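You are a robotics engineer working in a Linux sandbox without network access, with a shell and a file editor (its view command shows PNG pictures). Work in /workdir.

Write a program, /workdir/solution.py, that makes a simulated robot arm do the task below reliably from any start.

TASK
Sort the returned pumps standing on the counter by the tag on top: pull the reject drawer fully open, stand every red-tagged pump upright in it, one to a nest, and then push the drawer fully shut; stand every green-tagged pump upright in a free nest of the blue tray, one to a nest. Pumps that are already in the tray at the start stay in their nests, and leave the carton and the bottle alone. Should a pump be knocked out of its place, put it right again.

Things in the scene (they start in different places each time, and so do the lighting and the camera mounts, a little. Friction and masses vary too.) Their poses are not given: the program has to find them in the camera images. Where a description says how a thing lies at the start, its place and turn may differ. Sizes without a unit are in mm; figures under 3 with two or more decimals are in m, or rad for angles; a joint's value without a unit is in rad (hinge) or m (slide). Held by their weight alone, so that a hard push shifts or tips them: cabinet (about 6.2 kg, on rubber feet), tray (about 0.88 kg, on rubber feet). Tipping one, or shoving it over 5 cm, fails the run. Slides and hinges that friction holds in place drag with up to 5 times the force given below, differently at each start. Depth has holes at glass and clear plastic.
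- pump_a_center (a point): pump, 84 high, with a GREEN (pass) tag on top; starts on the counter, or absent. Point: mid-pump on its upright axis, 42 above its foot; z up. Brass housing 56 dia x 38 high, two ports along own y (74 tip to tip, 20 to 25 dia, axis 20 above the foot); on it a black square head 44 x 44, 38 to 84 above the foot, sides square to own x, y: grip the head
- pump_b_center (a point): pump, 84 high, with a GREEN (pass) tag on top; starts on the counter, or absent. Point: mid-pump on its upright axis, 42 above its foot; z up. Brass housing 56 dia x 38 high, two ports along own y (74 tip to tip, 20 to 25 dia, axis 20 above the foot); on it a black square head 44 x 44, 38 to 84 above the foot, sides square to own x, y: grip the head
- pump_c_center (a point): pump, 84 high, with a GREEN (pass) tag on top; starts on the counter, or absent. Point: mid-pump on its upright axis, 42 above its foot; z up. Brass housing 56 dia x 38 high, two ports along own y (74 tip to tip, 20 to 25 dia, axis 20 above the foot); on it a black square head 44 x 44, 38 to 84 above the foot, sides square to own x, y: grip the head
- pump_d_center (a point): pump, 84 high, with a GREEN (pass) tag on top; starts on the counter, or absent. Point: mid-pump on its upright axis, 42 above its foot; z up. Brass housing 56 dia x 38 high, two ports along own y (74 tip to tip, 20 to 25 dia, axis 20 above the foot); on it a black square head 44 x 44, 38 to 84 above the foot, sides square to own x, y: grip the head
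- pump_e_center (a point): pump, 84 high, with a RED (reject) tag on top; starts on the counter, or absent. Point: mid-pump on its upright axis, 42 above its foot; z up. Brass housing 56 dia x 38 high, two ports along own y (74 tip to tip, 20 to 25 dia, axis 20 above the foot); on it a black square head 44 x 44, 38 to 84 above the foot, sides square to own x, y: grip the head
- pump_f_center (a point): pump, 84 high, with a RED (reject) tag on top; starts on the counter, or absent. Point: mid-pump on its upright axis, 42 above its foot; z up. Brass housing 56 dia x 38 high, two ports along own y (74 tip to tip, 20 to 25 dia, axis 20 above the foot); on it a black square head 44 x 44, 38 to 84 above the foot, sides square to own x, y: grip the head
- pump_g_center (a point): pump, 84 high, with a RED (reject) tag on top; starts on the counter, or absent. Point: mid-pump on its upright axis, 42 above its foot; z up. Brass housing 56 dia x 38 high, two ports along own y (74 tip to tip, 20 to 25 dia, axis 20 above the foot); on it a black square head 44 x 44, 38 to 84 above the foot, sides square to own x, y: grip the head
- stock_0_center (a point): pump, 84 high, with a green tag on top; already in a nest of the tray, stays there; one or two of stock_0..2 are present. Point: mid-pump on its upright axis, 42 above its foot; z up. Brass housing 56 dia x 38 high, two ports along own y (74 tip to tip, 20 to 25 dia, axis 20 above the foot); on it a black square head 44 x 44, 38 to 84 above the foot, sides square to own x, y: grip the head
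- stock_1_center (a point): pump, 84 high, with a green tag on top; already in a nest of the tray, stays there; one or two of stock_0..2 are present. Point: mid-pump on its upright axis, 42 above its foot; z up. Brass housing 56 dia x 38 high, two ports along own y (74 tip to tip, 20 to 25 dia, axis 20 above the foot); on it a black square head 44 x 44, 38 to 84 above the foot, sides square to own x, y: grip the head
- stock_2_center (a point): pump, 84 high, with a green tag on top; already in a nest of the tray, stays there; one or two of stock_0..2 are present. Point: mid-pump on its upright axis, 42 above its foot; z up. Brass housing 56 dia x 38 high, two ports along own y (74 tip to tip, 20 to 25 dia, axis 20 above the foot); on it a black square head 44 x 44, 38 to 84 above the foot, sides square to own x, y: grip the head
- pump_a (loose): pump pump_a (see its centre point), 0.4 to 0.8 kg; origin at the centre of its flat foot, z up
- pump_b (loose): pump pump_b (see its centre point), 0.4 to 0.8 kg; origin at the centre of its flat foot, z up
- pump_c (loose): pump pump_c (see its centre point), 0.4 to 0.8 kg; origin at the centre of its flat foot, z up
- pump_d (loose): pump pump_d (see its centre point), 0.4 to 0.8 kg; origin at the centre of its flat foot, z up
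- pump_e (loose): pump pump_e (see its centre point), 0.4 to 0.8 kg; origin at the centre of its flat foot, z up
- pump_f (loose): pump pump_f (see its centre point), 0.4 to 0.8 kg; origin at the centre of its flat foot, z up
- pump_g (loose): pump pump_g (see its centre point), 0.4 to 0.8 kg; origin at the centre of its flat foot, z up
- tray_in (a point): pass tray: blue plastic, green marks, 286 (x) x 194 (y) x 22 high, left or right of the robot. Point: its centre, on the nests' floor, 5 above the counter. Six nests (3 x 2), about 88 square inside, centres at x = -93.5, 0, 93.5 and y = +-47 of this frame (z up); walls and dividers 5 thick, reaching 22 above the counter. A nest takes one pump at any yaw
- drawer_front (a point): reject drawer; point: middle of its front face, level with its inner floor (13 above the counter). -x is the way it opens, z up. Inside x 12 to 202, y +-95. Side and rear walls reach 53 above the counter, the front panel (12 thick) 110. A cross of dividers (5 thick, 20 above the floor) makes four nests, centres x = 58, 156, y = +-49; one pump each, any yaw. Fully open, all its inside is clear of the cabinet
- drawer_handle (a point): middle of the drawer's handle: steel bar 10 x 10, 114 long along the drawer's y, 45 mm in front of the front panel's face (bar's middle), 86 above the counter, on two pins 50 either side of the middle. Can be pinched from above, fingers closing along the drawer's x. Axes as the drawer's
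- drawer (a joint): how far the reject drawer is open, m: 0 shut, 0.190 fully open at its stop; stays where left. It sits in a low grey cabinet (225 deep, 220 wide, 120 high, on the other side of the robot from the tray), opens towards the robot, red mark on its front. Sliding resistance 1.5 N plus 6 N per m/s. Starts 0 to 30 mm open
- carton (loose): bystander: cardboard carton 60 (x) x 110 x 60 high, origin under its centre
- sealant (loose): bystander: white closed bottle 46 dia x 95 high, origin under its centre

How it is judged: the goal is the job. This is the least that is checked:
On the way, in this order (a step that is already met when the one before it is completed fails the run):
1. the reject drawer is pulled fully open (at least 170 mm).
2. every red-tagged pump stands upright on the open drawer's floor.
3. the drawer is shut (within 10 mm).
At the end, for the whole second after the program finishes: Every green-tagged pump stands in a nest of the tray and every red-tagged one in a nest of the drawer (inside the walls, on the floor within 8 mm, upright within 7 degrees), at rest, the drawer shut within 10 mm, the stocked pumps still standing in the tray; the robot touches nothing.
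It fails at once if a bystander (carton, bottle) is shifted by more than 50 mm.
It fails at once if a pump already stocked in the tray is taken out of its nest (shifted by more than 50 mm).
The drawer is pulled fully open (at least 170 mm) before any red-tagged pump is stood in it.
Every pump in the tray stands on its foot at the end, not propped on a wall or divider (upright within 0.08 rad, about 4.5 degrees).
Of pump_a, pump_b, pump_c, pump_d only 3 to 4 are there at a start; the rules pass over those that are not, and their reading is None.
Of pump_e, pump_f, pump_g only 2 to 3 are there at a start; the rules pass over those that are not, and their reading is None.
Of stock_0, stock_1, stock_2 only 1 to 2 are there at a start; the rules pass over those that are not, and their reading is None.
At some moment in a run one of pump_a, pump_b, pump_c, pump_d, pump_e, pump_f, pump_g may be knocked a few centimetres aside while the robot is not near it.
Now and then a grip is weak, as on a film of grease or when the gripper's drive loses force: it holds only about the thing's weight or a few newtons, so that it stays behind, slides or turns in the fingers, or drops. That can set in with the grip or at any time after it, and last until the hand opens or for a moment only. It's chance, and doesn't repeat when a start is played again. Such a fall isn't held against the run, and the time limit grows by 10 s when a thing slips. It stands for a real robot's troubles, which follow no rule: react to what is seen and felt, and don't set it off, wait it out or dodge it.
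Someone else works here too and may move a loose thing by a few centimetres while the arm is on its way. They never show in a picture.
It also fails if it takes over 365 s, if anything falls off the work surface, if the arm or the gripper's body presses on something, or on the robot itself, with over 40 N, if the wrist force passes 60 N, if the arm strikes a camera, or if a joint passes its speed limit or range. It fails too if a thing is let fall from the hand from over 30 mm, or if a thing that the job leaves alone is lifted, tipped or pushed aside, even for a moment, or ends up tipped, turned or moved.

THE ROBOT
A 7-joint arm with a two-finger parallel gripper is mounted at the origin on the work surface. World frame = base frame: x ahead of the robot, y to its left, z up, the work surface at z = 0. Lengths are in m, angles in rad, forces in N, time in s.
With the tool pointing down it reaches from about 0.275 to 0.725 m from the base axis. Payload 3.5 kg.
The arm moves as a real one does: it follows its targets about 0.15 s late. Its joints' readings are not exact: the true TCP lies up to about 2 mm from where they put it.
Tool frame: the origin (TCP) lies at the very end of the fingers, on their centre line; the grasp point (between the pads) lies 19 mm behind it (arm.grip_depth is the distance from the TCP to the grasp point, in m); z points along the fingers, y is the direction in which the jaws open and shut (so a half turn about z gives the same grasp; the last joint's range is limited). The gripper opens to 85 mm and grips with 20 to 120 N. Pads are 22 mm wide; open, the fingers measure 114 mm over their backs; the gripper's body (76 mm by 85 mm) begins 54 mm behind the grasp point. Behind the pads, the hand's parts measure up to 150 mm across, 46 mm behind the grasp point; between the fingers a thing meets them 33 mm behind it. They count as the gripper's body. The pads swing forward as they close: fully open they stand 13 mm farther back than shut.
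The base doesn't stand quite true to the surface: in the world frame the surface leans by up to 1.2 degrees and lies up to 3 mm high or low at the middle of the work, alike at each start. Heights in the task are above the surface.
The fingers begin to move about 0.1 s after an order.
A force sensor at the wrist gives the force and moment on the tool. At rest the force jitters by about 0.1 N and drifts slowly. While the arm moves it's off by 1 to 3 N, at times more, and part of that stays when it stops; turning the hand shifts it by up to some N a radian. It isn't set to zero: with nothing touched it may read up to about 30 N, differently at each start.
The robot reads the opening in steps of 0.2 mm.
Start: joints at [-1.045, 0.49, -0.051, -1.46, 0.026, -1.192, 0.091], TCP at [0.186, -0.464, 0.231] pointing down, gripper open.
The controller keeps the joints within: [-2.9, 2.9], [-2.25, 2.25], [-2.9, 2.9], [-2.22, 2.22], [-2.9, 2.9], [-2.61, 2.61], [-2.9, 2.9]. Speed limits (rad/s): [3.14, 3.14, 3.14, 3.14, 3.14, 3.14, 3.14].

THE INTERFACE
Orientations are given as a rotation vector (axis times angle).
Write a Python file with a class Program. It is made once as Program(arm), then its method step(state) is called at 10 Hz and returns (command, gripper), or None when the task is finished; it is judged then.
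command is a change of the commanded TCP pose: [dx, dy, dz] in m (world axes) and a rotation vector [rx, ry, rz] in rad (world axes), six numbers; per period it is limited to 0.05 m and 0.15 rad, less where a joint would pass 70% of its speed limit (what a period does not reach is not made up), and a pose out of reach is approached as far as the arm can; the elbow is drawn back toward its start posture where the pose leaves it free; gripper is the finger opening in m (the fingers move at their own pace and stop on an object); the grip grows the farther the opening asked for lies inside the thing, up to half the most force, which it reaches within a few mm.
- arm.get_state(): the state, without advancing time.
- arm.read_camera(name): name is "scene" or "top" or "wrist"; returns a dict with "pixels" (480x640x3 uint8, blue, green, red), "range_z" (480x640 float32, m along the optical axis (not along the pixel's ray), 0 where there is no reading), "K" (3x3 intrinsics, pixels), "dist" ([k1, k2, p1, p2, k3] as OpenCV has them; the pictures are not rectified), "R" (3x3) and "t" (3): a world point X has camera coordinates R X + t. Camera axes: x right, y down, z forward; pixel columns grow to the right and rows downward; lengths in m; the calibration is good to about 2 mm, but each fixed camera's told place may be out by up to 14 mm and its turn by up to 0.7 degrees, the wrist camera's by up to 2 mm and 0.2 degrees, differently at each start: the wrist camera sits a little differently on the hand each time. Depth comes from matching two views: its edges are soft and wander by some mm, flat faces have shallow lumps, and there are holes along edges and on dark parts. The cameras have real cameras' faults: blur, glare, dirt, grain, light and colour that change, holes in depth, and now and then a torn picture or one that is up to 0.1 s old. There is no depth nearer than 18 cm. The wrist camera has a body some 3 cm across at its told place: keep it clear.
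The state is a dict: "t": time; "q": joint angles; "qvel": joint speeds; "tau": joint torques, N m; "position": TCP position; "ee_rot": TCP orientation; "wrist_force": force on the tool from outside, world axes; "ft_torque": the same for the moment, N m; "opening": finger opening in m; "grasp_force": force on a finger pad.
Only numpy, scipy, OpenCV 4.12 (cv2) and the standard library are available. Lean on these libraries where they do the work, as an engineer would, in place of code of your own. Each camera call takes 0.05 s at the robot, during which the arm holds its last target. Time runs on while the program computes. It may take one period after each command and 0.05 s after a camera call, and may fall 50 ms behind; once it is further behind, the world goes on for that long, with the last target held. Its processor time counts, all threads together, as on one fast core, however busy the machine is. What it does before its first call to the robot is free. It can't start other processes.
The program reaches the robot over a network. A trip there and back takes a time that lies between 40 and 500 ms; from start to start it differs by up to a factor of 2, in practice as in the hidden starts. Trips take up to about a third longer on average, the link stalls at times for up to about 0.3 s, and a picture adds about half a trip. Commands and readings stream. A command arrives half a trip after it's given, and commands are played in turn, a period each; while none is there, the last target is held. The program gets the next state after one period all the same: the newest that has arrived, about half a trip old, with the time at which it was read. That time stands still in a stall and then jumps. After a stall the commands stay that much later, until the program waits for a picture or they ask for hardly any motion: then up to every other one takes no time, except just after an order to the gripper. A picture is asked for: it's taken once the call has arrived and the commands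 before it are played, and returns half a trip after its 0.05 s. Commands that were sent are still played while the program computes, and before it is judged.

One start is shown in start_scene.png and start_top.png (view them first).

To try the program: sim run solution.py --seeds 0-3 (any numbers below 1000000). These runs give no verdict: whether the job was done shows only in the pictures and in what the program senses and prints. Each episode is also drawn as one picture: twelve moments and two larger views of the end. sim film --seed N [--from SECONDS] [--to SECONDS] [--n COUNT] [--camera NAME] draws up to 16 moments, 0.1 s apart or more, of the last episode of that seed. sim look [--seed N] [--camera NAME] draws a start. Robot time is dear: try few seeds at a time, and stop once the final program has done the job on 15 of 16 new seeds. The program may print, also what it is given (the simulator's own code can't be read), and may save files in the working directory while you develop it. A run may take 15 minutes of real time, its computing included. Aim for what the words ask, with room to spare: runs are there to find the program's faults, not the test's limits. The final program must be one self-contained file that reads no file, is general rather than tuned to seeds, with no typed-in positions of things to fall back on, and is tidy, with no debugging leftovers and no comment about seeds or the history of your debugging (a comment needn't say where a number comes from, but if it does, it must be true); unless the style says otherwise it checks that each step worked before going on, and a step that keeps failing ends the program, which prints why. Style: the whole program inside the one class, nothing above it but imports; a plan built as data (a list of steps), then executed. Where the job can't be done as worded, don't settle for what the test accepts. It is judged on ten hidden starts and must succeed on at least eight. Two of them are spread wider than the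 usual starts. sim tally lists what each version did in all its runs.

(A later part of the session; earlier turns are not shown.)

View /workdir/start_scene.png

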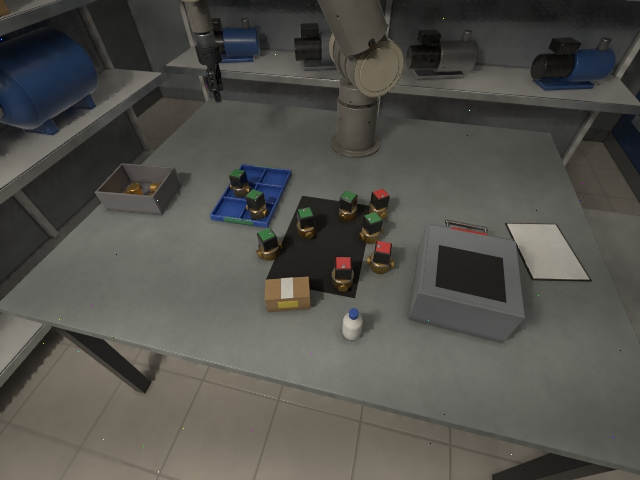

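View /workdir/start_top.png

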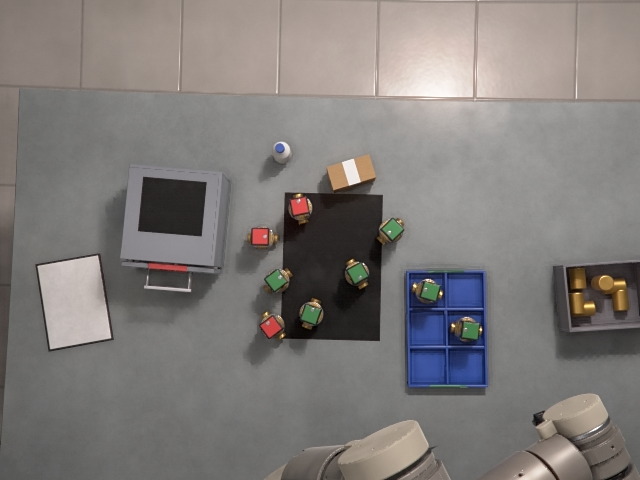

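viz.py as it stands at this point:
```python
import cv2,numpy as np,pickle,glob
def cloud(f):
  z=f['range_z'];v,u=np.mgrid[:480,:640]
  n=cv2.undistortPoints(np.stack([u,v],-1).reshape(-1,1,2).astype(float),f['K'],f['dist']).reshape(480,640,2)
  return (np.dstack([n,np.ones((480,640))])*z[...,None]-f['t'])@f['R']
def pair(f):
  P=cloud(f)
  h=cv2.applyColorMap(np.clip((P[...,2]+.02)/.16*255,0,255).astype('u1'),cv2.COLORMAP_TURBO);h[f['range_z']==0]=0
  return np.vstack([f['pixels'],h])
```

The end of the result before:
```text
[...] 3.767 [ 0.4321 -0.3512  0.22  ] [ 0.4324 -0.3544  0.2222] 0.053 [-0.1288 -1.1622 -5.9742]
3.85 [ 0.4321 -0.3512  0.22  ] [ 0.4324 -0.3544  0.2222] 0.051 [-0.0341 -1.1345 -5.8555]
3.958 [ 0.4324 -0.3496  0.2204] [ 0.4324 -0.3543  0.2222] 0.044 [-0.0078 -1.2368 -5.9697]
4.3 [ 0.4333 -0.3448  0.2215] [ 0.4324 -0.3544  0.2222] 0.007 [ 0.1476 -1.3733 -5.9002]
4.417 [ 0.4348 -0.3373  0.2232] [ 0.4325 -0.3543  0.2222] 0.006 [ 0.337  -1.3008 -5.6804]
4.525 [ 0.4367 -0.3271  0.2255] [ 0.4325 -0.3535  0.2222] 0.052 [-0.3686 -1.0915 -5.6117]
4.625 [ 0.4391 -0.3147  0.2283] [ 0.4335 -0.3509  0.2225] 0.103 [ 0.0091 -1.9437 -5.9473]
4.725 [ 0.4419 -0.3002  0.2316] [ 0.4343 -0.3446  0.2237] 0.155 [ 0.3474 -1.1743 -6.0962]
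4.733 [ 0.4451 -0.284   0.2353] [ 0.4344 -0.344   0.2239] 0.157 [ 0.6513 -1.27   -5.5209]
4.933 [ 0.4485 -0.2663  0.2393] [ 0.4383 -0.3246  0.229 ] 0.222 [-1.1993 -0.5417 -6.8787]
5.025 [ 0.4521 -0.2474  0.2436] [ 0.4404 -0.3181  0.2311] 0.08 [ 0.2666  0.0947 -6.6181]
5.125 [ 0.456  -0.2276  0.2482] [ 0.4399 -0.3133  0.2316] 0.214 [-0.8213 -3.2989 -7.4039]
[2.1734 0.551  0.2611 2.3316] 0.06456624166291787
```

```bash
cd /workdir; cat > an2.py <<'E'
from viz import *
from scipy.optimize import least_squares
np.set_printoptions(precision=1,suppress=True,linewidth=170)
fr,log=pickle.load(open(glob.glob('data/r1*')[0],'rb'))
def sq(pts):
    (x,y),(a,b),t=cv2.minAreaRect(pts.astype('f4'))
    def res(p):
        c,s=np.cos(p[2]),np.sin(p[2]); d=abs((pts-p[:2])@np.array([[c,-s],[s,c]]))-p[3:]/2
        return d.max(1)
    r=least_squares(res,[x,y,np.radians(t),a,b],loss='cauchy',f_scale=.7); p=r.x.copy();p[2]=np.degrees(p[2])%90
    return np.r_[p,np.median(abs(r.fun))]
for c,f,s in fr[2:]:
    P=cloud(f)*1000; z=f['range_z']; C=-f['R'].T@f['t']*1000
    g=dict(f);g['range_z']=np.ones_like(z); D=cloud(g)*1000-C
    b,g,r=cv2.split(cv2.GaussianBlur(f['pixels'],(3,3),0).astype('f4'))
    print('view',C)
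    for nm,k in [('g',g-np.maximum(r,b)),('r',r-g-abs(g-b))]:
        m=(k>20)&(z>0)&(P[...,2]>70)
        n,l,st,_=cv2.connectedComponentsWithStats(m.astype('u1'))
        for i in range(1,n):
            if st[i,4]<500: continue
            c0=np.median(P[l==i],0); near=np.linalg.norm(P-c0,axis=2)<40
            top=(near&(abs(P[...,2]-c0[2])<3)).astype('u1')
            Q=C+D*((c0[2]-C[2])/D[...,2:])
            out=[]
            for mm in [top,((k>.5*np.median(k[l==i]))&(np.linalg.norm(Q-c0,axis=2)<40)).astype('u1')]:
                ct=max(cv2.findContours(mm,0,1)[0],key=cv2.contourArea)[:,0]
                out.append(sq(Q[ct[:,1],ct[:,0],:2]))
            print(' ',nm,c0[2].round(1),*out)
E
python3 an2.py
cat > an3.py <<'E'
from viz import *
import itertools
from scipy.optimize import least_squares
from scipy.spatial.transform import Rotation as Ro
fr,log=pickle.load(open(glob.glob('data/r1*')[0],'rb'))
Q=np.array([s['q'] for s,c,p in log])[::6];X=np.array([s['position'] for s,c,p in log])[::6];Rr=Ro.from_rotvec([s['ee_rot'] for s,c,p in log])[::6]
for sg in itertools.product([1,-1],repeat=4):
    sg=(1,1,sg[0],-1,sg[1],sg[2],sg[3]);R=Ro.identity(len(Q));A=[]
    for i,ax in enumerate('zyzyzyz'):
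        R=R*Ro.from_euler(ax,Q[:,i:i+1]*sg[i])
        if i in(0,2,4,6): A.append(R.as_matrix()[:,:,2].ravel())
    e=(R.inv()*Rr).as_rotvec()
    if abs(R.as_matrix()[:,:,2]-Rr.as_matrix()[:,:,2]).max()<.03:
        A=np.array(A).T;w=np.linalg.lstsq(A,X.ravel(),rcond=None)[0];print(sg,w,abs(A@w-X.ravel()).max(),e[[0,10,20]])
E
python3 an3.py
```

```text
view [ 499.7 -365.4  365.8]
  g 86.4 [ 489.8 -174.9   43.7   39.8   39.8    0.4] [ 489.6 -172.1   43.6   34.8   36.1    0.3]
  g 93.8 [ 394.7 -399.4   24.2   38.9   38.4    0.3] [ 393.5 -399.8   23.3   35.6   35.7    0.3]
  g 93.4 [ 307.1 -300.9   81.8   38.6   38.6    0.4] [ 305.  -300.3   82.8   36.    35.8    0.3]
  r 86.1 [ 574.4 -183.9   17.1   28.3   40.2    0.6] [ 575.3 -180.6   16.5   22.9   36.7    0.5]
view [567.6 -14.2 445.8]
  g 84.5 [640.7  43.1  72.8  39.1  39.6   0.5] [642.3  44.3  74.   35.5  35.7   0.3]
  g 83.5 [527.2 172.2   5.7  38.6  39.1   0.4] [526.1 174.7   5.7  36.2  35.7   0.3]
  g 87.0 [ 490.6 -171.3   43.3   38.4   38.6    0.4] [ 489.5 -173.5   43.6   36.3   36.5    0.3]
  g 86.3 [491.7 -85.2  83.3  38.1  38.3   0.6] [490.8 -85.7  81.4  36.3  35.7   0.3]
  g 94.7 [ 315.5 -305.2   49.4   45.6   20.2    1.3] [ 310.7 -305.1   45.3   42.5   21.3    1.1]
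  r 86.9 [ 580.2 -178.7   18.8   38.8   39.8    0.4] [ 580.5 -181.4   19.3   36.9   36.2    0.3]
  r 85.7 [576.3 -72.6  18.6  37.7  38.7   0.4] [577.  -73.2  19.2  36.8  37.1   0.3]
view [514.8  69.4 315.8]
  g 84.2 [525.8 171.2   5.4  37.   39.9   0.6] [525.9 173.1   5.9  34.8  36.5   0.2]
  g 86.7 [491.5 -85.1  83.3  40.2  39.    0.3] [491.3 -87.4  82.6  36.6  36.3   0.2]
  g 87.7 [ 487.6 -168.5   41.9   40.    32.     0.3] [ 487.9 -170.9   42.6   35.2   28.     0.3]
  r 86.4 [576.2 -71.9  18.5  39.6  40.4   0.3] [577.6 -74.3  19.4  36.6  36.6   0.2]
view [583.8 357.2 385.9]
  g 85.1 [528.2 175.6   5.6  38.8  39.7   0.5] [526.9 173.5   5.4  36.4  36.4   0.3]
  r 109.5 [507.2 375.5  86.5  79.1  10.2   0.3] [505.9 375.7  87.   78.9  11.    0.2]
view [487.7 435.7 365.8]
  r 109.1 [508.6 375.4  87.2  79.6   9.7   0.3] [509.3 375.7  87.4  78.9  12.4   0.2]
(1, 1, 1, -1, 1, -1, 1) [2.28994183 0.54841632 0.26125475 2.44590968] 0.06454489202775182 [[ 6.35580878e-16  7.73869108e-16  3.14158569e+00]
 [ 1.90742386e-16 -1.14658314e-16  3.14158569e+00]
 [-1.15807877e-16  2.69764231e-16  3.14158569e+00]]
(1, 1, 1, -1, 1, -1, -1) [2.28994183 0.54841632 0.26125475 2.44590968] 0.06454489202775182 [[-5.31620662e-16 -7.83576636e-16 -2.95939576e+00]
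 [-1.94883790e-16  8.91881817e-17 -2.94162627e+00]
 [ 1.52269244e-16 -2.09220339e-16 -2.69643919e+00]]
(1, 1, -1, -1, -1, -1, 1) [-0.31546441  0.58608343  0.25432511 -0.12518465] 0.10775647405731231 [[-5.66003455e-04 -6.19589973e-03 -3.03512238e+00]
 [-1.21132370e-05 -1.20748755e-04  2.92151629e+00]
 [ 9.05297961e-04  3.99996320e-03 -3.07229488e+00]]
(1, 1, -1, -1, -1, -1, -1) [-0.31546441  0.58608343  0.25432511 -0.12518465] 0.10775647405731226 [[ 2.05420017e-08 -5.90127822e-03 -2.85291918e+00]
 [ 4.48636696e-10 -1.28883680e-04  3.12148964e+00]
 [-1.26150249e-08  3.62402713e-03 -2.62713510e+00]]
```

```bash
cd /workdir; cat > solution.py <<'E'
import itertools
from types import SimpleNamespace

import cv2
import numpy as np
from scipy import ndimage
from scipy.optimize import least_squares
from scipy.spatial.transform import Rotation


class Program:
    """Sorts the pumps: green tags into the tray, red tags into the reject drawer.

    The top camera gives a rough layout; all that is touched is measured with the wrist
    camera's depth. Positions are in the counter frame: the world frame levelled so that the
    counter is z = 0. A flat pose is (x, y, yaw). Methods that move the arm are generators
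    that yield one command per period.
    """

    class Trouble(Exception):
        """An action did not work; the step it belongs to may be tried again."""

    class Blocked(Trouble):
        """The hand met more force than the move allows."""

    PERIOD = 0.1
    TIME_LIMIT = 355.0
    UP = np.array([0.0, 0.0, 1.0])

    # Pump
    PUMP_HEIGHT = 0.084
    PUMP_RADIUS = 0.037
    HEAD = 0.044
    TAG = 0.036

    # Tray and drawer in their own frames; a line is (x0, y0, x1, y1).
    TRAY_FLOOR = 0.005
    TRAY_NESTS = list(itertools.product((-0.0935, 0.0, 0.0935), (-0.047, 0.047)))
    TRAY_WALLS = ([(x, -0.0945, x, 0.0945) for x in (-0.1405, -0.04675, 0.04675, 0.1405)]
                  + [(-0.1405, y, 0.1405, y) for y in (-0.0945, 0.0, 0.0945)])
    DRAWER_FLOOR = 0.013
    DRAWER_NESTS = list(itertools.product((0.058, 0.156), (-0.049, 0.049)))
    DRAWER_TRAVEL = 0.190
    HANDLE_X = -0.045
    HANDLE_Z = 0.086
    HANDLE_BAR = 0.010
    # The cabinet's frame is that of the shut drawer.
    CABINET_EDGES = [(0.012, -0.11, 0.012, 0.11), (0.237, -0.11, 0.237, 0.11),
                     (0.012, -0.11, 0.237, -0.11), (0.012, 0.11, 0.237, 0.11)]
    CABINET_MIDDLE = 0.1245
    CABINET_HEIGHT = 0.120

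    # Hand and arm
    OPEN = 0.085
    SQUEEZE = 0.030
    TRAVEL_Z = 0.18
    SURVEY_Z = 0.29
    REACH = (0.30, 0.68)
    CAMERA = np.array([0.068, 0.011, -0.143])

    # Height map
    CELL = 0.004
    MAP_CORNER = np.array([-0.1, -0.9])
    MAP_SHAPE = (300, 450)

    def __init__(self, arm):
        self.arm = arm
        self.plan = [
            dict(name="survey the counter", do=self.survey, tries=3),
            dict(name="stand the green pumps in the tray", do=self.sort, args=("green",), tries=6),
            dict(name="open the drawer", do=self.open_drawer, tries=4),
            dict(name="stand the red pumps in the drawer", do=self.sort, args=("red",), tries=6),
            dict(name="shut the drawer", do=self.shut_drawer, tries=3, back_to="open the drawer"),
            dict(name="check the tray again", do=self.sort, args=("green",), tries=4),
        ]
        self.state = None
        self.level = Rotation.identity()
        self.origin = np.zeros(3)
        self.position = None        # commanded TCP position
        self.angles = None          # commanded TCP orientation: (tilt x, tilt y, yaw)
        self.width = self.OPEN      # commanded finger opening
        self.held = None
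        self.rays = {}
        self.heights = np.zeros(self.MAP_SHAPE, np.float32)
        self.cells = (np.moveaxis(np.indices(self.MAP_SHAPE), 0, -1) + 0.5) * self.CELL + self.MAP_CORNER
        self.pumps = []
        self.stock = []
        self.count = {}
        self.tray = None
        self.cabinet = None
        self.drawer_out = 0.0
        self.commands = self.execute()

    def step(self, state):
        self.state = state
        command = next(self.commands, None)
        return None if command is None else (command, self.width)

    def say(self, text):
        print(f"[{self.state['t']:5.1f} s] {text}")

    # ------------------------------------------------------------------ the plan

    def execute(self):
        """Runs the plan; a step that fails is tried again until its tries are used up."""
        yield from self.wait(0.5)
        self.position, self.angles = self.measured_pose()
        names = [step["name"] for step in self.plan]
        failures = dict.fromkeys(names, 0)
        index = 0
        while index < len(self.plan):
            step = self.plan[index]
            name = step["name"]
            try:
                yield from step["do"](*step.get("args", ()))
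                self.say(f"done: {name}")
                index += 1
            except self.Trouble as trouble:
                failures[name] += 1
                self.say(f"trouble ({name}): {trouble}")
                yield from self.back_off()
                if failures[name] >= step["tries"] or self.state["t"] > self.TIME_LIMIT:
                    self.say(f"giving up, cannot {name}: {trouble}")
                    return
                index = names.index(step.get("back_to", name))
        self.say("all pumps are sorted and the drawer is shut")

    def survey(self):
        """Finds the counter's plane, the tray, the cabinet and every pump."""
        self.tray, self.cabinet, tags = self.rough_layout(self.take_view("top"))
        middle = (self.tray[:2] + self.cabinet[:2]) / 2
        stops = {"tray": self.viewpoint("green"), "cabinet": self.viewpoint("red"),
                 "middle": (np.r_[middle - (0.01, 0.0), self.SURVEY_Z + 0.04], 0.0)}
        frames = {}
        for name in sorted(stops, key=lambda n: np.linalg.norm(stops[n][0] - self.position)):
            yield from self.travel(*stops[name])
            frames[name] = self.arm.read_camera("wrist")
        self.level_frame([self.make_view("wrist", frame) for frame in frames.values()])
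        views = {name: self.make_view("wrist", frame) for name, frame in frames.items()}
        self.pumps = []
        for view in views.values():
            self.remember(view)
        self.fit_tray(views["tray"])
        self.fit_cabinet(views["cabinet"])
        for tag in tags:
            if not self.pump_near(tag, 0.05):
                yield from self.look(tag, self.TRAVEL_Z + 0.04)
        self.stock = [pump.top for pump in self.pumps if self.is_seated(pump)]
        self.count = {colour: sum(pump.colour == colour for pump in self.pumps)
                      for colour in ("green", "red")}
        self.say(f"pumps: {self.count}, of which {len(self.stock)} in the tray")
        if not (self.stock and self.count["green"] >= len(self.stock) + 3 and self.count["red"] >= 2):
            raise self.Trouble("too few pumps were seen")

    def sort(self, colour):
        """Stands every pump of one colour in a nest, and sees each of them stand there."""
        for _ in range(self.count[colour] + 4):
            yield from self.inspect(colour)
            if not self.unsorted(colour):
                if self.seated_count(colour) >= self.count[colour]:
                    return
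                yield from self.search(colour)
            pump = self.next_pump(colour)
            yield from self.pick(pump)
            yield from self.place(*self.choose_nest(colour))
        raise self.Trouble(f"the {colour} pumps do not stay in their nests")

    def open_drawer(self):
        yield from self.inspect("red")
        for pump in list(self.pumps):
            if self.in_drawer_path(pump.top, self.PUMP_RADIUS) and not self.is_seated(pump):
                yield from self.pick(pump)
                yield from self.place(self.free_spot(), None)
                yield from self.inspect("red")
        if self.drawer_out < self.DRAWER_TRAVEL - 0.005:
            yield from self.slide_drawer(self.DRAWER_TRAVEL)
            yield from self.inspect("red")
        if self.drawer_out < self.DRAWER_TRAVEL - 0.005:
            raise self.Trouble(f"the drawer is only {self.drawer_out * 1000:.0f} mm open")

    def shut_drawer(self):
        for _ in range(3):
            yield from self.slide_drawer(0.0)
            yield from self.inspect("red")
            if self.drawer_out < 0.004:
                return
        raise self.Trouble(f"the drawer is still {self.drawer_out * 1000:.0f} mm open")

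    def back_off(self):
        """After trouble: stands a pump that is still held on the counter, and lifts the hand clear."""
        if self.held and self.state["opening"] > self.HEAD - 0.006:
            try:
                yield from self.place(self.free_spot(), None)
                return
            except self.Trouble as trouble:
                self.say(f"could not set the pump down: {trouble}")
        dropped, self.held = self.held, None
        yield from self.set_width(max(self.width, self.state["opening"] + 0.014))
        yield from self.withdraw()
        if dropped:
            try:
                yield from self.look(self.position, self.SURVEY_Z)
            except self.Trouble as trouble:
                self.say(f"could not look for the pump: {trouble}")

    # ------------------------------------------------------------------ looking

    def viewpoint(self, colour):
        """TCP position and yaw from which the tray (green) or the drawer (red) is seen whole."""
        if colour == "green":
            return np.r_[self.to_counter(self.tray, (0.0, 0.0)), self.SURVEY_Z - 0.04], 0.0
        x = -0.01 - 0.35 * self.drawer_out
        return np.r_[self.to_counter(self.cabinet, (x, 0.0)), self.SURVEY_Z], self.cabinet[2]

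    def inspect(self, colour):
        """Measures the tray or the drawer anew, and the pumps in and around it."""
        point, yaw = self.viewpoint(colour)
        view = yield from self.look(point, point[2], yaw)
        if colour == "green":
            self.fit_tray(view)
        else:
            self.fit_cabinet(view)
        if self.seated_count(colour) + len(self.unsorted(colour)) < self.count[colour]:
            self.remember(self.take_view("wrist"))

    def look(self, point, height, yaw=None):
        self.width = self.OPEN
        yaw = np.arctan2(point[1], point[0]) if yaw is None else yaw
        yield from self.travel(np.r_[point[:2], height], yaw)
        view = self.take_view("wrist")
        self.remember(view)
        return view

    def search(self, colour):
        """Looks over the whole work area for a pump that is not accounted for."""
        ends = self.tray[:2], self.cabinet[:2]
        for shift, share in ((-0.1, 0.5), (0.1, 0.5), (0.1, 0.0), (-0.15, 0.0), (-0.2, 1.0)):
            yield from self.look(ends[0] + share * (ends[1] - ends[0]) + (shift, 0.0), self.SURVEY_Z)
            if self.unsorted(colour):
                return
        raise self.Trouble(f"a {colour} pump is missing")

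    # ------------------------------------------------------------------ where pumps belong

    def nests(self, colour):
        """The middles of the nests' floors, and the yaw of their container."""
        if colour == "green":
            pose, places, floor = self.tray, self.TRAY_NESTS, self.TRAY_FLOOR
        else:
            pose, floor = self.cabinet, self.DRAWER_FLOOR
            places = np.subtract(self.DRAWER_NESTS, (self.drawer_out, 0.0))
        return np.c_[self.to_counter(pose, places), np.full(len(places), floor)], pose[2]

    def is_seated(self, pump):
        if any(np.linalg.norm(pump.top - top) < 0.02 for top in self.stock):
            return True
        offsets = pump.top - self.PUMP_HEIGHT * self.UP - self.nests(pump.colour)[0]
        offset = offsets[np.argmin(np.linalg.norm(offsets, axis=1))]
        return (np.linalg.norm(offset[:2]) < 0.026 and abs(offset[2]) < 0.004
                and self.lean(pump.axes) < np.radians(4.0))

    def seated_count(self, colour):
        return sum(pump.colour == colour and self.is_seated(pump) for pump in self.pumps)

    def unsorted(self, colour):
        return [pump for pump in self.pumps if pump.colour == colour and not self.is_seated(pump)]

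    def pump_near(self, point, within):
        def distance(pump):
            return np.linalg.norm(pump.top[:2] - point[:2])
        return min((p for p in self.pumps if distance(p) < within), key=distance, default=None)

    def next_pump(self, colour):
        """Of the pumps with room for the hand, the one nearest to its container."""
        goal = self.nests(colour)[0].mean(axis=0)

        def rank(pump):
            return -min(self.choose_grasp(pump).room, 0.004), np.linalg.norm(pump.top - goal)
        return min(self.unsorted(colour), key=rank)

    def choose_nest(self, colour):
        """A free nest. Those on the far side go first, so that later pumps need not pass over them."""
        nests, yaw = self.nests(colour)
        free = [nest for nest in nests if not self.pump_near(nest, 0.06)
                and np.percentile(self.obstacles(nest, 0.03)[:, 2], 90) < nest[2] + 0.015]
        if not free:
            raise self.Trouble("no nest is free")
        if colour == "red":
            return min(free, key=lambda nest: np.linalg.norm(nest[:2] - self.to_counter(
                self.cabinet, (-0.3, 0.05 * np.sign(self.cabinet[1]))))), yaw
        return max(free, key=lambda nest: abs(nest[1]) - 0.3 * abs(nest[0] - self.position[0])), yaw

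    def in_drawer_path(self, points, margin):
        """Whether points lie where the drawer, and the hand on its handle, will pass."""
        x, y = self.to_local(self.cabinet, points[..., :2]).T
        return ((abs(y) < 0.11 + margin) & (x < -self.drawer_out)
                & (x > self.HANDLE_X - self.DRAWER_TRAVEL - 0.04 - margin))

    def free_spot(self):
        """The nearest place on the counter with room around it, out of the drawer's way."""
        room = ndimage.distance_transform_edt(self.heights < 0.012).ravel() * self.CELL
        spots = self.cells.reshape(-1, 2)
        radius = np.linalg.norm(spots, axis=1)
        between = (spots[:, 1] - self.tray[1]) * (spots[:, 1] - self.cabinet[1]) < 0
        usable = between & (radius > 0.36) & (radius < 0.62) & ~self.in_drawer_path(spots, 0.07)
        cost = np.linalg.norm(spots - self.position[:2], axis=1) - 10 * np.minimum(room, 0.09)
        return np.r_[spots[np.argmin(np.where(usable, cost, np.inf))], 0.0]

    # ------------------------------------------------------------------ handling a pump

    def pick(self, pump):
        """Measures the pump from close by and grips its head."""
        for _ in range(3):
            grasp = self.choose_grasp(pump)
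            view = yield from self.look(pump.top, self.TRAVEL_Z, grasp.angles[2])
            seen = [p for p in view.pumps if p.colour == pump.colour and not self.is_seated(p)]
            if not seen:
                self.pumps = [p for p in self.pumps if p is not pump]
                raise self.Trouble(f"the {pump.colour} pump is no longer there")
            expected = pump.top
            pump = min(seen, key=lambda p: np.linalg.norm(p.top - expected))
            if np.linalg.norm(pump.top - expected) < 0.02:
                break
        grasp = self.choose_grasp(pump)
        if grasp.room < -0.002:
            raise self.Trouble("there is no room for the fingers")
        hand = self.orientation(grasp.angles)
        self.width = grasp.width
        yield from self.glide(grasp.position - hand.apply(self.UP) * 0.085, grasp.angles)
        yield from self.settle()
        yield from self.glide(grasp.position, speed=0.12, limit=15.0)
        yield from self.settle(limit=15.0)
        yield from self.set_width(self.SQUEEZE)
        if abs(self.state["opening"] - self.HEAD) > 0.005:
            raise self.Trouble(f"the fingers closed to {self.state['opening'] * 1000:.0f} mm on the head")
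        self.held = SimpleNamespace(top=hand.inv().apply(pump.top - grasp.position),
                                    axes=hand.inv() * pump.axes, colour=pump.colour, tag=None)
        self.held.tag = self.tag_in_hand()
        self.pumps = [p for p in self.pumps if p is not pump]
        self.heights[self.within_pump(pump, np.dstack([self.cells, self.heights]))] = 0.0
        self.say(f"gripped a {pump.colour} pump")

    def place(self, foot, yaw):
        """Carries the held pump to `foot` and stands it there, square to `yaw` if that is given."""
        position, angles = self.choose_release(foot, yaw)
        for point, turn in self.carry_route(position, angles, foot):
            yield from self.glide(point, turn, speed=0.3, holding=True)
        yield from self.settle(holding=True)
        if self.follow_slip():
            position, angles = self.choose_release(foot, yaw)
            yield from self.glide(np.r_[position[:2], self.position[2]], angles, holding=True)
            yield from self.settle(holding=True)
        yield from self.lower(position)
        self.pumps.append(SimpleNamespace(colour=self.held.colour, top=foot + self.PUMP_HEIGHT * self.UP,
                                          axes=self.orientation(angles) * self.held.axes))
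        self.held = None
        yield from self.set_width(self.HEAD + 0.016)
        yield from self.withdraw()

    def lower(self, position):
        """Lowers the held pump, the last stretch slowly, until its foot is felt to stand."""
        force = self.force()
        try:
            yield from self.glide(position + 0.028 * self.UP, speed=0.15, limit=10.0, holding=True)
            yield from self.glide(position + 0.003 * self.UP, speed=0.04, limit=10.0, zero=force, holding=True)
            yield from self.settle(limit=10.0, zero=force, holding=True)
            yield from self.creep(-self.UP, 0.006, 3.0)
        except self.Blocked:
            gap = self.position[2] - position[2]
            if gap > 0.006:
                raise self.Trouble(f"the pump met something {gap * 1000:.0f} mm above the floor")

    def follow_slip(self):
        """Compares the tag's place between the fingers with that at the grip; True if it moved."""
        held = self.held
        before, now = held.tag, self.tag_in_hand()
        if before is None or now is None:
            return False
        dx, dz, pitch = now - before
        if np.hypot(dx, dz) < 0.002 and abs(pitch) < 0.06:
            return False
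        self.say(f"the pump slid {dz * 1000:.0f} mm and turned {np.degrees(pitch):.0f} degrees in the fingers")
        held.top = held.top + (dx, 0.0, dz)
        held.axes = Rotation.from_euler("y", pitch if abs(pitch) > 0.06 else 0.0) * held.axes
        held.tag = now
        return True

    def choose_grasp(self, pump):
        """The grip on the head that leaves the hand most room, and among equals turns it least."""
        obstacles = self.obstacles(pump.top, 0.2, above=0.012)
        obstacles = obstacles[~self.within_pump(pump, obstacles)]
        options = []
        for quarter, depth, width in itertools.product(range(4), (0.038, 0.028), (0.068, 0.056)):
            hand = pump.axes * Rotation.from_euler("ZX", (quarter * np.pi / 2, np.pi))
            position = pump.top + hand.apply(self.UP) * depth
            angles = self.angles_of(hand, position)
            twist = abs(angles[2] - np.arctan2(position[1], position[0]))
            if twist < 2.4:
                room = self.hand_room(position, hand, width, obstacles)
                score = min(room, 0.010) + 0.2 * depth + 0.2 * width - 0.001 * twist
                options.append(SimpleNamespace(position=position, angles=angles, width=width,
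                                               room=room, score=score))
        return max(options, key=lambda option: option.score)

    def choose_release(self, foot, yaw):
        """The hand pose that stands the held pump upright at `foot`."""
        obstacles = self.obstacles(foot, 0.2, above=0.012)
        yaws = np.arange(12) * np.pi / 6 if yaw is None else yaw + np.arange(4) * np.pi / 2
        options = []
        for pump_yaw in yaws:
            hand = Rotation.from_euler("z", pump_yaw) * self.held.axes.inv()
            position = foot + self.PUMP_HEIGHT * self.UP - hand.apply(self.held.top)
            angles = self.angles_of(hand, position)
            twist = abs(angles[2] - np.arctan2(position[1], position[0]))
            if twist < 2.4:
                room = self.hand_room(position, hand, self.HEAD + 0.016, obstacles)
                score = min(room, 0.012) - 0.001 * (twist + abs(angles[2] - self.angles[2]))
                options.append((score, position, angles))
        return max(options, key=lambda option: option[0])[1:]

    def carry_route(self, position, angles, foot):
        """Waypoints up, across and to above `position`, around tall things rather than over them."""
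        size = int(0.05 / self.CELL) * 2 + 1
        tall = cv2.dilate(self.heights, cv2.getStructuringElement(cv2.MORPH_ELLIPSE, (size, size)))
        start, goal = self.position[:2], position[:2]
        shifts = np.array(list(itertools.product(np.arange(-4, 5) * 0.05, repeat=2)))
        vias = (start + goal) / 2 + shifts
        share = np.linspace(0.0, 1.0, 30)[:, None, None]
        paths = np.concatenate([start + share * (vias - start), vias + share * (goal - vias)])
        below = tall[self.cell_of(paths)]
        strides = np.linalg.norm(np.diff(paths, axis=0), axis=2)
        radius = np.linalg.norm(paths[25:35], axis=2)
        cost = (strides * (1.0 + 4.0 * (below[1:] > 0.05))).sum(axis=0) + 0.1 * shifts.any(axis=1)
        cost += 10.0 * (shifts.any(axis=1) & ((radius < self.REACH[0]) | (radius > self.REACH[1])).any(axis=0))
        best = np.argmin(cost)
        height = position[2] - foot[2] + max(0.11, below[:, best].max() + 0.03)
        route = [(np.r_[start, height], self.angles)]
        if shifts[best].any():
            route.append((np.r_[vias[best], height], (self.angles + angles) / 2))
        return route + [(np.r_[goal, height], angles)]

    def hand_room(self, position, hand, width, obstacles):
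        """Least distance from the hand, and the way it comes in by, to the obstacle points."""
        if not len(obstacles):
            return np.inf
        points = hand.inv().apply(obstacles - position)
        # Each part is a box (middle x, half x, half y, front z) that runs back along the tool.
        parts = [(0.0, 0.012, width / 2 + 0.015, -0.002), (0.0, 0.015, width / 2 + 0.023, -0.030),
                 (0.0, 0.020, width / 2 + 0.033, -0.046), (0.0, 0.020, 0.075, -0.075),
                 (0.0, 0.038, 0.043, -0.073), (self.CAMERA[0], 0.025, 0.04, self.CAMERA[2] + 0.025)]
        room = np.inf
        for middle, half_x, half_y, front in parts:
            out = np.c_[abs(points[:, 0] - middle) - half_x, abs(points[:, 1]) - half_y, points[:, 2] - front]
            distance = np.linalg.norm(np.maximum(out, 0.0), axis=1) + np.minimum(out.max(axis=1), 0.0)
            room = min(room, distance.min())
        return room

    def within_pump(self, pump, points):
        local = (points - pump.top) @ pump.axes.as_matrix()
        return ((np.linalg.norm(local[..., :2], axis=-1) < self.PUMP_RADIUS + 0.007)
                & (local[..., 2] < 0.008) & (local[..., 2] > -self.PUMP_HEIGHT - 0.008))

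    # ------------------------------------------------------------------ handling the drawer

    def slide_drawer(self, goal):
        """Pinches the handle and slides the drawer until the stop at `goal` is felt."""
        def handle(out):
            return np.r_[self.to_counter(self.cabinet, (self.HANDLE_X - out, 0.0)), self.HANDLE_Z - 0.012]

        start, end = handle(self.drawer_out), handle(goal)
        way = (end - start) / np.linalg.norm(end - start)
        yaw = self.cabinet[2] + np.copysign(np.pi / 2, start[1])
        self.width = 0.032
        yield from self.travel(np.r_[start[:2], self.TRAVEL_Z - 0.03], yaw)
        yield from self.glide(start, speed=0.1, limit=15.0)
        yield from self.settle(limit=15.0)
        force = self.force()
        yield from self.set_width(self.HANDLE_BAR - 0.003)
        if abs(self.state["opening"] - self.HANDLE_BAR) > 0.0025:
            raise self.Trouble("the fingers missed the handle")
        yield from self.glide(end - 0.005 * way, speed=0.08, limit=25.0, zero=force)
        yield from self.settle(limit=25.0, zero=force)
        yield from self.creep(way, 0.012, 8.0)
        yield from self.set_width(0.030)
        yield from self.withdraw()

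    # ------------------------------------------------------------------ motion

    def orientation(self, angles):
        return Rotation.from_rotvec((angles[0], angles[1], 0.0)) * Rotation.from_euler("ZX", (angles[2], np.pi))

    def angles_of(self, hand, position):
        """(tilt x, tilt y, yaw), with the yaw within half a turn of the arm's own bearing."""
        tilt = Rotation.align_vectors([hand.apply(self.UP)], [-self.UP])[0]
        x_axis = (tilt.inv() * hand).apply((1.0, 0.0, 0.0))
        bearing = np.arctan2(position[1], position[0])
        twist = (np.arctan2(x_axis[1], x_axis[0]) - bearing + np.pi) % (2 * np.pi) - np.pi
        return np.r_[tilt.as_rotvec()[:2], bearing + twist]

    def measured_pose(self):
        position = self.level.inv().apply(self.state["position"] - self.origin)
        return position, self.angles_of(self.level.inv() * Rotation.from_rotvec(self.state["ee_rot"]), position)

    def force(self):
        return self.level.inv().apply(self.state["wrist_force"])

    def command(self, position, angles):
        """The command that takes the commanded pose to the given one."""
        turn = (self.orientation(angles) * self.orientation(self.angles).inv()).as_rotvec()
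        change = self.level.apply([position - self.position, turn]).ravel()
        self.position, self.angles = np.array(position), np.array(angles)
        return change

    def wait(self, seconds):
        for _ in range(round(seconds / self.PERIOD)):
            yield np.zeros(6)

    def watch(self, limit, zero, holding):
        """Raises if the pump is lost, or if the force is `limit` off `zero`, after easing it."""
        if holding and self.state["opening"] < self.HEAD - 0.006:
            raise self.Trouble("the pump slipped out of the fingers")
        if limit and np.linalg.norm(self.force() - zero) > limit:
            push = np.linalg.norm(self.force() - zero)
            yield from self.ease(self.measured_pose()[0])
            raise self.Blocked(f"the hand met {push:.0f} N")

    def ease(self, position):
        """Takes the target back to `position` at once, and waits for the arm to follow."""
        while np.linalg.norm(position - self.position) > 1e-6:
            change = position - self.position
            yield self.command(self.position + change * min(1.0, 0.03 / np.linalg.norm(change)), self.angles)
        yield from self.wait(0.8)

    def glide(self, position, angles=None, speed=0.4, limit=None, zero=None, holding=False):
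        """A straight move that starts and stops smoothly; `speed` is its peak speed."""
        start, start_angles = self.position, self.angles
        angles = start_angles if angles is None else angles
        zero = self.force() if zero is None else zero
        distance, turn = np.linalg.norm(position - start), np.linalg.norm(angles - start_angles)
        duration = max(1.5 * distance / speed, np.sqrt(6 * distance / 1.0), 1.5 * turn / 1.2, np.sqrt(turn))
        for share in np.linspace(0.0, 1.0, int(duration / self.PERIOD) + 2)[1:]:
            yield from self.watch(limit, zero, holding)
            share = share * share * (3 - 2 * share)
            yield self.command(start + share * (position - start), start_angles + share * (angles - start_angles))

    def settle(self, limit=None, zero=None, holding=False):
        """Waits until the arm is at its target, and makes up for what the controller left out."""
        position, angles = self.position, self.angles
        zero = self.force() if zero is None else zero
        for _ in range(3):
            trail = []
            while len(trail) < 40:
                yield np.zeros(6)
                yield from self.watch(limit, zero, holding)
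                at, at_angles = self.measured_pose()
                miss, turn = np.linalg.norm(at - position), np.linalg.norm(at_angles - angles)
                trail.append(at)
                if miss < 0.001 and turn < 0.01 and len(trail) > 1 and np.linalg.norm(at - trail[-2]) < 0.0006:
                    return
                if len(trail) > 12 and np.linalg.norm(at - trail[-7]) < 0.0003:
                    break
            self.position, self.angles = at, at_angles
            yield from self.glide(position, angles, speed=0.1, limit=limit, zero=zero, holding=holding)
        if miss > 0.003 or turn > 0.03:
            self.position, self.angles = at, at_angles
            raise self.Trouble(f"the arm stays {miss * 1000:.0f} mm short of its target")

    def creep(self, way, reach, touch):
        """Feels its way along `way`, at most `reach` far, until `touch` newtons resist."""
        zero = self.force()
        stride = 0.0004
        for count in range(round(reach / stride) + 6):
            if (zero - self.force()) @ way > touch:
                yield self.command(self.position - way * min(count, 4) * stride, self.angles)
                return
            yield self.command(self.position + way * stride * (count * stride < reach), self.angles)

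    def travel(self, position, yaw):
        """Moves the empty hand, pointing down, to a place above all things and within reach."""
        radius = np.linalg.norm(position[:2])
        position = np.r_[position[:2] * np.clip(radius, *self.REACH) / radius, position[2]]
        angles = np.array([0.0, 0.0, yaw])
        middle = (position + self.position) / 2
        if np.linalg.norm(middle[:2]) < self.REACH[0]:
            middle[:2] *= (self.REACH[0] + 0.05) / np.linalg.norm(middle[:2])
            yield from self.glide(middle, (angles + self.angles) / 2)
        yield from self.glide(position, angles)
        yield from self.settle()

    def withdraw(self):
        """Draws the hand back along the fingers, then up to the travelling height."""
        if np.linalg.norm(self.angles[:2]) > 0.1:
            yield from self.glide(self.position - 0.05 * self.orientation(self.angles).apply(self.UP), speed=0.15)
        if self.position[2] < self.TRAVEL_Z - 0.01:
            yield from self.glide(np.r_[self.position[:2], self.TRAVEL_Z], speed=0.25)

    def set_width(self, width):
        """Orders a finger opening and waits until the fingers have reached it or stopped."""
        self.width = min(width, self.OPEN)
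        first, trail = self.state["opening"], []
        while len(trail) < 25:
            yield np.zeros(6)
            opening = self.state["opening"]
            trail.append((self.state["t"], opening))
            earlier = [value for time, value in trail if time < self.state["t"] - 0.25]
            stopped = earlier and abs(earlier[-1] - opening) < 0.0005 and abs(opening - first) > 0.002
            if stopped or abs(opening - self.width) < 0.001:
                return

    # ------------------------------------------------------------------ pictures

    def take_view(self, camera):
        return self.make_view(camera, self.arm.read_camera(camera))

    def make_view(self, camera, frame):
        """A picture as points in the counter frame, with colour measures for each pixel."""
        if camera not in self.rays:
            pixels = np.indices(frame["range_z"].shape)[::-1].reshape(2, -1).T.astype(np.float32)
            flat = cv2.undistortPoints(pixels[:, None], frame["K"], frame["dist"])
            self.rays[camera] = np.dstack([flat.reshape(*frame["range_z"].shape, 2),
                                           np.ones(frame["range_z"].shape, np.float32)])
        depth = cv2.medianBlur(frame["range_z"], 3)
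        turn = (self.level.inv().as_matrix() @ frame["R"].T).astype(np.float32)
        eye = self.level.inv().apply(-frame["R"].T @ frame["t"] - self.origin).astype(np.float32)
        rays = cv2.transform(self.rays[camera], turn)
        points = eye + rays * depth[..., None]
        step = cv2.morphologyEx(depth, cv2.MORPH_GRADIENT, np.ones((3, 3), np.uint8))
        blue, green, red = cv2.split(cv2.GaussianBlur(frame["pixels"], (5, 5), 0).astype(np.float32))
        return SimpleNamespace(
            eye=eye, rays=rays, points=points, height=np.where(depth > 0, points[..., 2], -1.0),
            seen=depth > 0, smooth=(depth > 0) & (step < 0.025 * depth), pumps=[],
            tint={"green": green - np.maximum(red, blue), "red": red - green - abs(green - blue),
                  "blue": (blue - np.maximum(red, green)) / (blue + 20.0)})

    @staticmethod
    def blobs(mask, least):
        """The connected parts of a mask that have at least `least` pixels, largest first."""
        _, labels, stats, _ = cv2.connectedComponentsWithStats(mask.astype(np.uint8))
        return [labels == i for i in 1 + np.argsort(-stats[1:, 4]) if stats[i, 4] >= least]

    @staticmethod
    def morph(mask, operation, size):
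        return cv2.morphologyEx(mask.astype(np.uint8), operation, np.ones((size, size), np.uint8)) > 0

    @staticmethod
    def outline(mask):
        """Row and column indices of the border of a mask's largest part."""
        contours = cv2.findContours(mask.astype(np.uint8), cv2.RETR_EXTERNAL, cv2.CHAIN_APPROX_NONE)[0]
        columns, rows = max(contours, key=cv2.contourArea)[:, 0].T
        return rows, columns

    @staticmethod
    def fit_plane(points, tolerances):
        """(a, b, c) of z = a x + b y + c, leaving out points beyond each tolerance in turn."""
        terms = np.c_[points[:, :2], np.ones(len(points))]
        plane = np.array([0.0, 0.0, np.median(points[:, 2])])
        for tolerance in tolerances:
            near = abs(terms @ plane - points[:, 2]) < tolerance
            plane = np.linalg.lstsq(terms[near], points[near, 2], rcond=None)[0]
        return plane

    @staticmethod
    def to_counter(pose, points):
        cos, sin = np.cos(pose[2]), np.sin(pose[2])
        return np.asarray(points) @ np.array([[cos, sin], [-sin, cos]]) + pose[:2]

    @staticmethod
    def to_local(pose, points):
        cos, sin = np.cos(pose[2]), np.sin(pose[2])
        return (points - pose[:2]) @ np.array([[cos, -sin], [sin, cos]])

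    @staticmethod
    def lean(axes):
        return np.arccos(np.clip(axes.as_matrix()[2, 2], -1.0, 1.0))

    def fit_lines(self, points, lines, guess):
        """The flat pose near `guess` that lays the points on the lines, and the share that fits."""
        if len(points) < 50:
            return guess, 0.0
        points = points[::len(points) // 600 + 1]
        lines = np.array(lines)

        def distances(pose, points=points):
            local = self.to_local(pose, points)[:, None]
            return np.linalg.norm(local - np.clip(local, lines[:, :2], lines[:, 2:]), axis=2).min(axis=1)

        starts = [guess + (dx, dy, 0.0) for dx, dy in itertools.product(np.arange(-4, 5) * 0.011, repeat=2)]
        pose = min(starts, key=lambda start: np.minimum(distances(start, points[::3]), 0.015).sum())
        for scale in (0.006, 0.003):
            pose = least_squares(distances, pose, loss="cauchy", f_scale=scale, x_scale=(1, 1, 10), max_nfev=25).x
        return pose, np.mean(distances(pose) < 0.005)

    def rough_layout(self, view):
        """Poses of the tray and the cabinet, and places of tags, good to a few centimetres."""
        x, y, z = np.moveaxis(view.points, -1, 0)
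        area = view.seen & (x > 0.1) & (np.hypot(x, y) < 1.1) & (z > -0.07)
        plane = self.fit_plane(view.points[area & (z < 0.07)][::20], (0.03, 0.015, 0.01))
        height = z - (plane[0] * x + plane[1] * y + plane[2])

        def box(mask, name):
            parts = self.blobs(self.morph(self.morph(mask, cv2.MORPH_CLOSE, 5), cv2.MORPH_OPEN, 9), 2000)
            if not parts:
                raise self.Trouble(f"the {name} is not seen")
            middle, size, angle = cv2.minAreaRect(view.points[parts[0] & mask][:, :2])
            return np.array(middle), np.radians(angle) + (size[1] > size[0]) * np.pi / 2

        middle, yaw = box(area & (height < 0.04) & (view.tint["blue"] > 0.25), "tray")
        tray = np.r_[middle, (yaw + np.pi / 2) % np.pi - np.pi / 2]
        middle, yaw = box(area & (abs(height - self.CABINET_HEIGHT) < 0.017), "cabinet")
        away = np.arctan2(middle[1], middle[0]) / 2
        yaw = (yaw - away + np.pi / 4) % (np.pi / 2) - np.pi / 4 + away
        cabinet = np.r_[self.to_counter(np.r_[middle, yaw], (-self.CABINET_MIDDLE, 0.0)), yaw]
        tagged = area & (abs(height - 0.08) < 0.03) & (np.maximum(view.tint["green"], view.tint["red"]) > 20)
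        tags = [view.points[blob] for blob in self.blobs(tagged, 70)]
        return tray, cabinet, [np.median(tag, axis=0) for tag in tags if np.ptp(tag[:, :2], axis=0).max() < 0.07]

    def level_frame(self, views):
        """Lays the counter frame on the counter as the wrist camera sees it."""
        points = np.concatenate([view.points[abs(view.height) < 0.025][::50] for view in views])
        a, b, c = self.fit_plane(points, (0.012, 0.005, 0.003, 0.002, 0.002))
        tilt = Rotation.align_vectors([(-a, -b, 1.0)], [self.UP])[0]
        self.origin = self.origin + self.level.apply(c * self.UP)
        self.level = self.level * tilt
        self.position, self.angles = self.measured_pose()

    def fit_tray(self, view):
        clear = ~self.morph(view.height > 0.03, cv2.MORPH_DILATE, 21)
        points = view.points[clear & (view.height > 0.014)][:, :2]
        points = points[(abs(self.to_local(self.tray, points)) < (0.19, 0.145)).all(axis=1)]
        pose, share = self.fit_lines(points, self.TRAY_WALLS, self.tray)
        if share < 0.6:
            raise self.Trouble("the tray's walls are not made out")
        self.tray = pose

    def fit_cabinet(self, view):
        """The cabinet's pose from the edges of its top, and how far out the drawer's handle is."""
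        tops = self.blobs(abs(view.height - self.CABINET_HEIGHT) < 0.005, 5000)
        if not tops:
            raise self.Trouble("the cabinet is not seen")
        hidden = np.pad(self.morph(~view.seen, cv2.MORPH_OPEN, 11)[1:-1, 1:-1], 1, constant_values=True)
        hidden = self.morph(hidden, cv2.MORPH_DILATE, 15)
        edge = self.outline(tops[0])
        pose, share = self.fit_lines(view.points[edge][~hidden[edge], :2], self.CABINET_EDGES, self.cabinet)
        x, y = self.to_local(pose, view.points[abs(view.height - self.HANDLE_Z - 0.004) < 0.004][:, :2]).T
        on_bar = (abs(y) < 0.02) & (x < self.HANDLE_X + 0.01) & (x > self.HANDLE_X - self.DRAWER_TRAVEL - 0.015)
        if share < 0.6 or on_bar.sum() < 30:
            raise self.Trouble("the cabinet and its handle are not made out")
        bar = x[(abs(y) < 0.04) & (abs(x - np.percentile(x[on_bar], 5) - 0.004) < 0.009)]
        self.cabinet, self.drawer_out = pose, self.HANDLE_X - np.median(bar)

    def find_pumps(self, view):
        """Pumps whose tag shows whole: the colour, the middle of the top and the head's axes."""
        pumps = []
        for colour in ("green", "red"):
            for blob in self.blobs(view.smooth & (view.height > 0.05) & (view.tint[colour] > 15), 200):
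                tag = view.points[blob]
                if np.ptp(tag, axis=0).max() < 0.09:
                    pumps += self.fit_head(view, blob, tag, colour)
        return pumps

    def fit_head(self, view, blob, tag, colour):
        """Fits a square to the flat face around a tag; gives one pump, or none if it is no head."""
        middle = np.median(tag, axis=0)
        core = tag[np.linalg.norm(tag - middle, axis=1) < 0.016]
        if len(core) < 100:
            return []
        a, b, c = self.fit_plane(core, (0.02, 0.002, 0.001))
        face = Rotation.align_vectors([(-a, -b, 1.0)], [self.UP])[0]
        middle[2] = a * middle[0] + b * middle[1] + c
        column, row, wide, high = cv2.boundingRect(blob.astype(np.uint8))
        window = np.s_[max(row - 25, 0):row + high + 25, max(column - 25, 0):column + wide + 25]
        local = (view.points[window] - middle) @ face.as_matrix()
        flat = (abs(local[..., 2]) < 0.003) & (np.linalg.norm(local, axis=2) < 0.04)
        edge = local[self.outline(flat)][:, :2].astype(np.float32)

        def misfit(square):
            return (abs(self.to_local(square, edge)) - square[3:] / 2).max(axis=1)

        centre, size, angle = cv2.minAreaRect(edge)
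        fit = least_squares(misfit, np.r_[centre, np.radians(angle), size], loss="cauchy", f_scale=0.001,
                            x_scale=(1, 1, 50, 1, 1), max_nfev=20)
        if abs(fit.x[3:] - 0.040).max() > 0.005 or np.median(abs(fit.fun)) > 0.0012:
            return []
        return [SimpleNamespace(colour=colour, top=middle + face.apply(np.r_[fit.x[:2], 0.0]),
                                axes=face * Rotation.from_euler("z", fit.x[2]))]

    def tag_in_hand(self):
        """(x, z, pitch) of the held pump's tag in the tool frame, or None if it is not made out.

        The tag is too near for depth, so its outline is fitted to a square centred between the jaws.
        """
        view = self.take_view("wrist")
        hand = self.orientation(self.angles).as_matrix()
        eye, rays = (view.eye - self.position) @ hand, view.rays @ hand.astype(np.float32)
        top = self.held.top
        on_top = eye[:2] + rays[..., :2] * ((top[2] - eye[2]) / rays[..., 2:])
        tint = np.where(~view.seen & (abs(on_top - top[:2]) < (0.05, 0.03)).all(axis=2),
                        view.tint[self.held.colour], 0.0)
        if (tint > 15).sum() < 2000:
            return None
        rays = rays[self.outline(tint > np.median(tint[tint > 15]) / 2)]

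        def misfit(tag):
            axes = Rotation.from_euler("y", tag[2]).as_matrix()
            local_eye, local_rays = (eye - (tag[0], 0.0, tag[1])) @ axes, rays @ axes
            hits = local_eye[:2] - local_rays[:, :2] * (local_eye[2] / local_rays[:, 2:])
            return (abs(hits - (0.0, tag[3])) - self.TAG / 2).max(axis=1)

        fit = least_squares(misfit, (top[0], top[2], 0.0, 0.0), loss="cauchy", f_scale=0.001,
                            x_scale=(1, 1, 50, 1), max_nfev=40)
        return fit.x[:3] if np.median(abs(fit.fun)) < 0.001 else None

    # ------------------------------------------------------------------ memory of the scene

    def cell_of(self, points):
        index = ((points[..., :2] - self.MAP_CORNER) / self.CELL).astype(int)
        return tuple(np.moveaxis(np.clip(index, 0, np.subtract(self.MAP_SHAPE, 1)), -1, 0))

    def obstacles(self, point, radius, above=-1.0):
        near = (np.linalg.norm(self.cells - point[:2], axis=2) < radius) & (self.heights > above)
        return np.c_[self.cells[near], self.heights[near]]

    def remember(self, view):
        """Brings the height map and the list of pumps up to date with a wrist view."""
        points = view.points[::2, ::2][(view.smooth & (view.height < 0.2))[::2, ::2]]
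        fresh = np.full(self.MAP_SHAPE, -1.0, np.float32)
        np.maximum.at(fresh, self.cell_of(points), points[:, 2])
        self.heights = np.where(fresh > -1.0, fresh, self.heights)
        view.pumps = self.find_pumps(view)
        self.pumps = view.pumps + [
            pump for pump in self.pumps
            if all(np.linalg.norm(pump.top - other.top) > 0.04 for other in view.pumps)
            and not -1.0 < fresh[self.cell_of(pump.top)] < pump.top[2] - 0.02]
E
cat > devtail.py <<'E'

import pickle, time as _time, os
_Base = Program
class _Arm:
    def __init__(s, arm, owner): s.a=arm; s.o=owner
    def read_camera(s, n):
        f=s.a.read_camera(n); o=s.o
        o._fr.append(dict(cam=n,f=f,t=o.state['t'],level=o.level,origin=o.origin,position=o.position,angles=o.angles,held=None if o.held is None else dict(vars(o.held)),tray=o.tray,cabinet=o.cabinet,out=o.drawer_out))
        return f
class Program(_Base):
    def __init__(s, arm):
        s._fr=[]; s._log=[]; s._name=None; s._saved=0
        super().__init__(_Arm(arm,s))
    def _save(s):
        pickle.dump((s._fr,s._log),open(s._name,'wb'))
    def step(s, st):
        if s._name is None:
            s._name='data/run_%s.pkl'%abs(int(st['wrist_force'][0]*1e5)); print(s._name)
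        try: c=super().step(st)
        except Exception:
            s._save(); raise
        s._log.append((st,None if s.position is None else s.level.apply(s.position)+s.origin,s.width,s.position))
        if c is None or (np.linalg.norm(st['wrist_force']-s._log[0][0]['wrist_force'])>38 and st['t']>s._saved+3): s._save(); s._saved=st['t']
        return c
    def fit_cabinet(s,v):
        super().fit_cabinet(v); s.say('cab %s out %.1f'%((s.cabinet*[1e3,1e3,57.3]).round(1),s.drawer_out*1e3))
    def fit_tray(s,v):
        super().fit_tray(v); N,y=s.nests('green')
        s.say('tray %s %s'%((s.tray*[1e3,1e3,57.3]).round(1),s._seat('green')))
    def _seat(s,c):
        N,y=s.nests(c); o=[]
        for p in s.pumps:
            d=p.top-[0,0,.084]-N; d=d[np.argmin(np.linalg.norm(d,axis=1))]
            if np.linalg.norm(d)<.05 and not any(np.linalg.norm(p.top-t)<.02 for t in s.stock): o.append('(%.1f %.1f %.1f|%.1f)'%(*(d*1e3),np.degrees(s.lean(p.axes))))
        return ' '.join(o)
    def shut_drawer(s):
        s.say('red '+s._seat('red')); yield from super().shut_drawer()
    def tag_in_hand(s):
        r=super().tag_in_hand()
        if VERB: s.say('tag %s top %s'%(None if r is None else (r*[1e3,1e3,57.3]).round(1),(s.held.top*1e3).round(1)))
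        return r
VERB=1
E
cat > off.py <<'E'
from viz import *
import solution,time
np.set_printoptions(precision=4,suppress=True,linewidth=170)
fr,log=pickle.load(open(glob.glob('data/r1*')[0],'rb'))
p=solution.Program(None);p.state=log[-1][0]
p.tray,p.cabinet,tags=p.rough_layout(p.make_view('top',fr[0][1]));print(p.tray,p.cabinet,np.array(tags))
p.level_frame([p.make_view('wrist',f) for c,f,s in fr[2:]]);print(p.level.as_rotvec(),p.origin)
for i,(c,f,s) in enumerate(fr[2:]):
    t=time.time();v=p.make_view('wrist',f);t1=time.time();p.remember(v);t2=time.time()
    for q in v.pumps: print('  ',q.colour,q.top,np.degrees(p.lean(q.axes)).round(1))
    if i==0:p.fit_tray(v);print(p.tray)
    if i>2:p.fit_cabinet(v);print(p.cabinet,p.drawer_out)
    print(t1-t,t2-t1,time.time()-t2)
for q in p.pumps:
    t=time.time();g=p.choose_grasp(q);print(q.colour,q.top,p.is_seated(q),g.room,g.width,g.angles,time.time()-t)
cv2.imwrite('a.png',cv2.resize(cv2.applyColorMap(np.clip(p.heights[::-1,::-1]/.14*255,0,255).astype('u1'),cv2.COLORMAP_TURBO),None,fx=3,fy=3,interpolation=0))
E
python3 off.py
```

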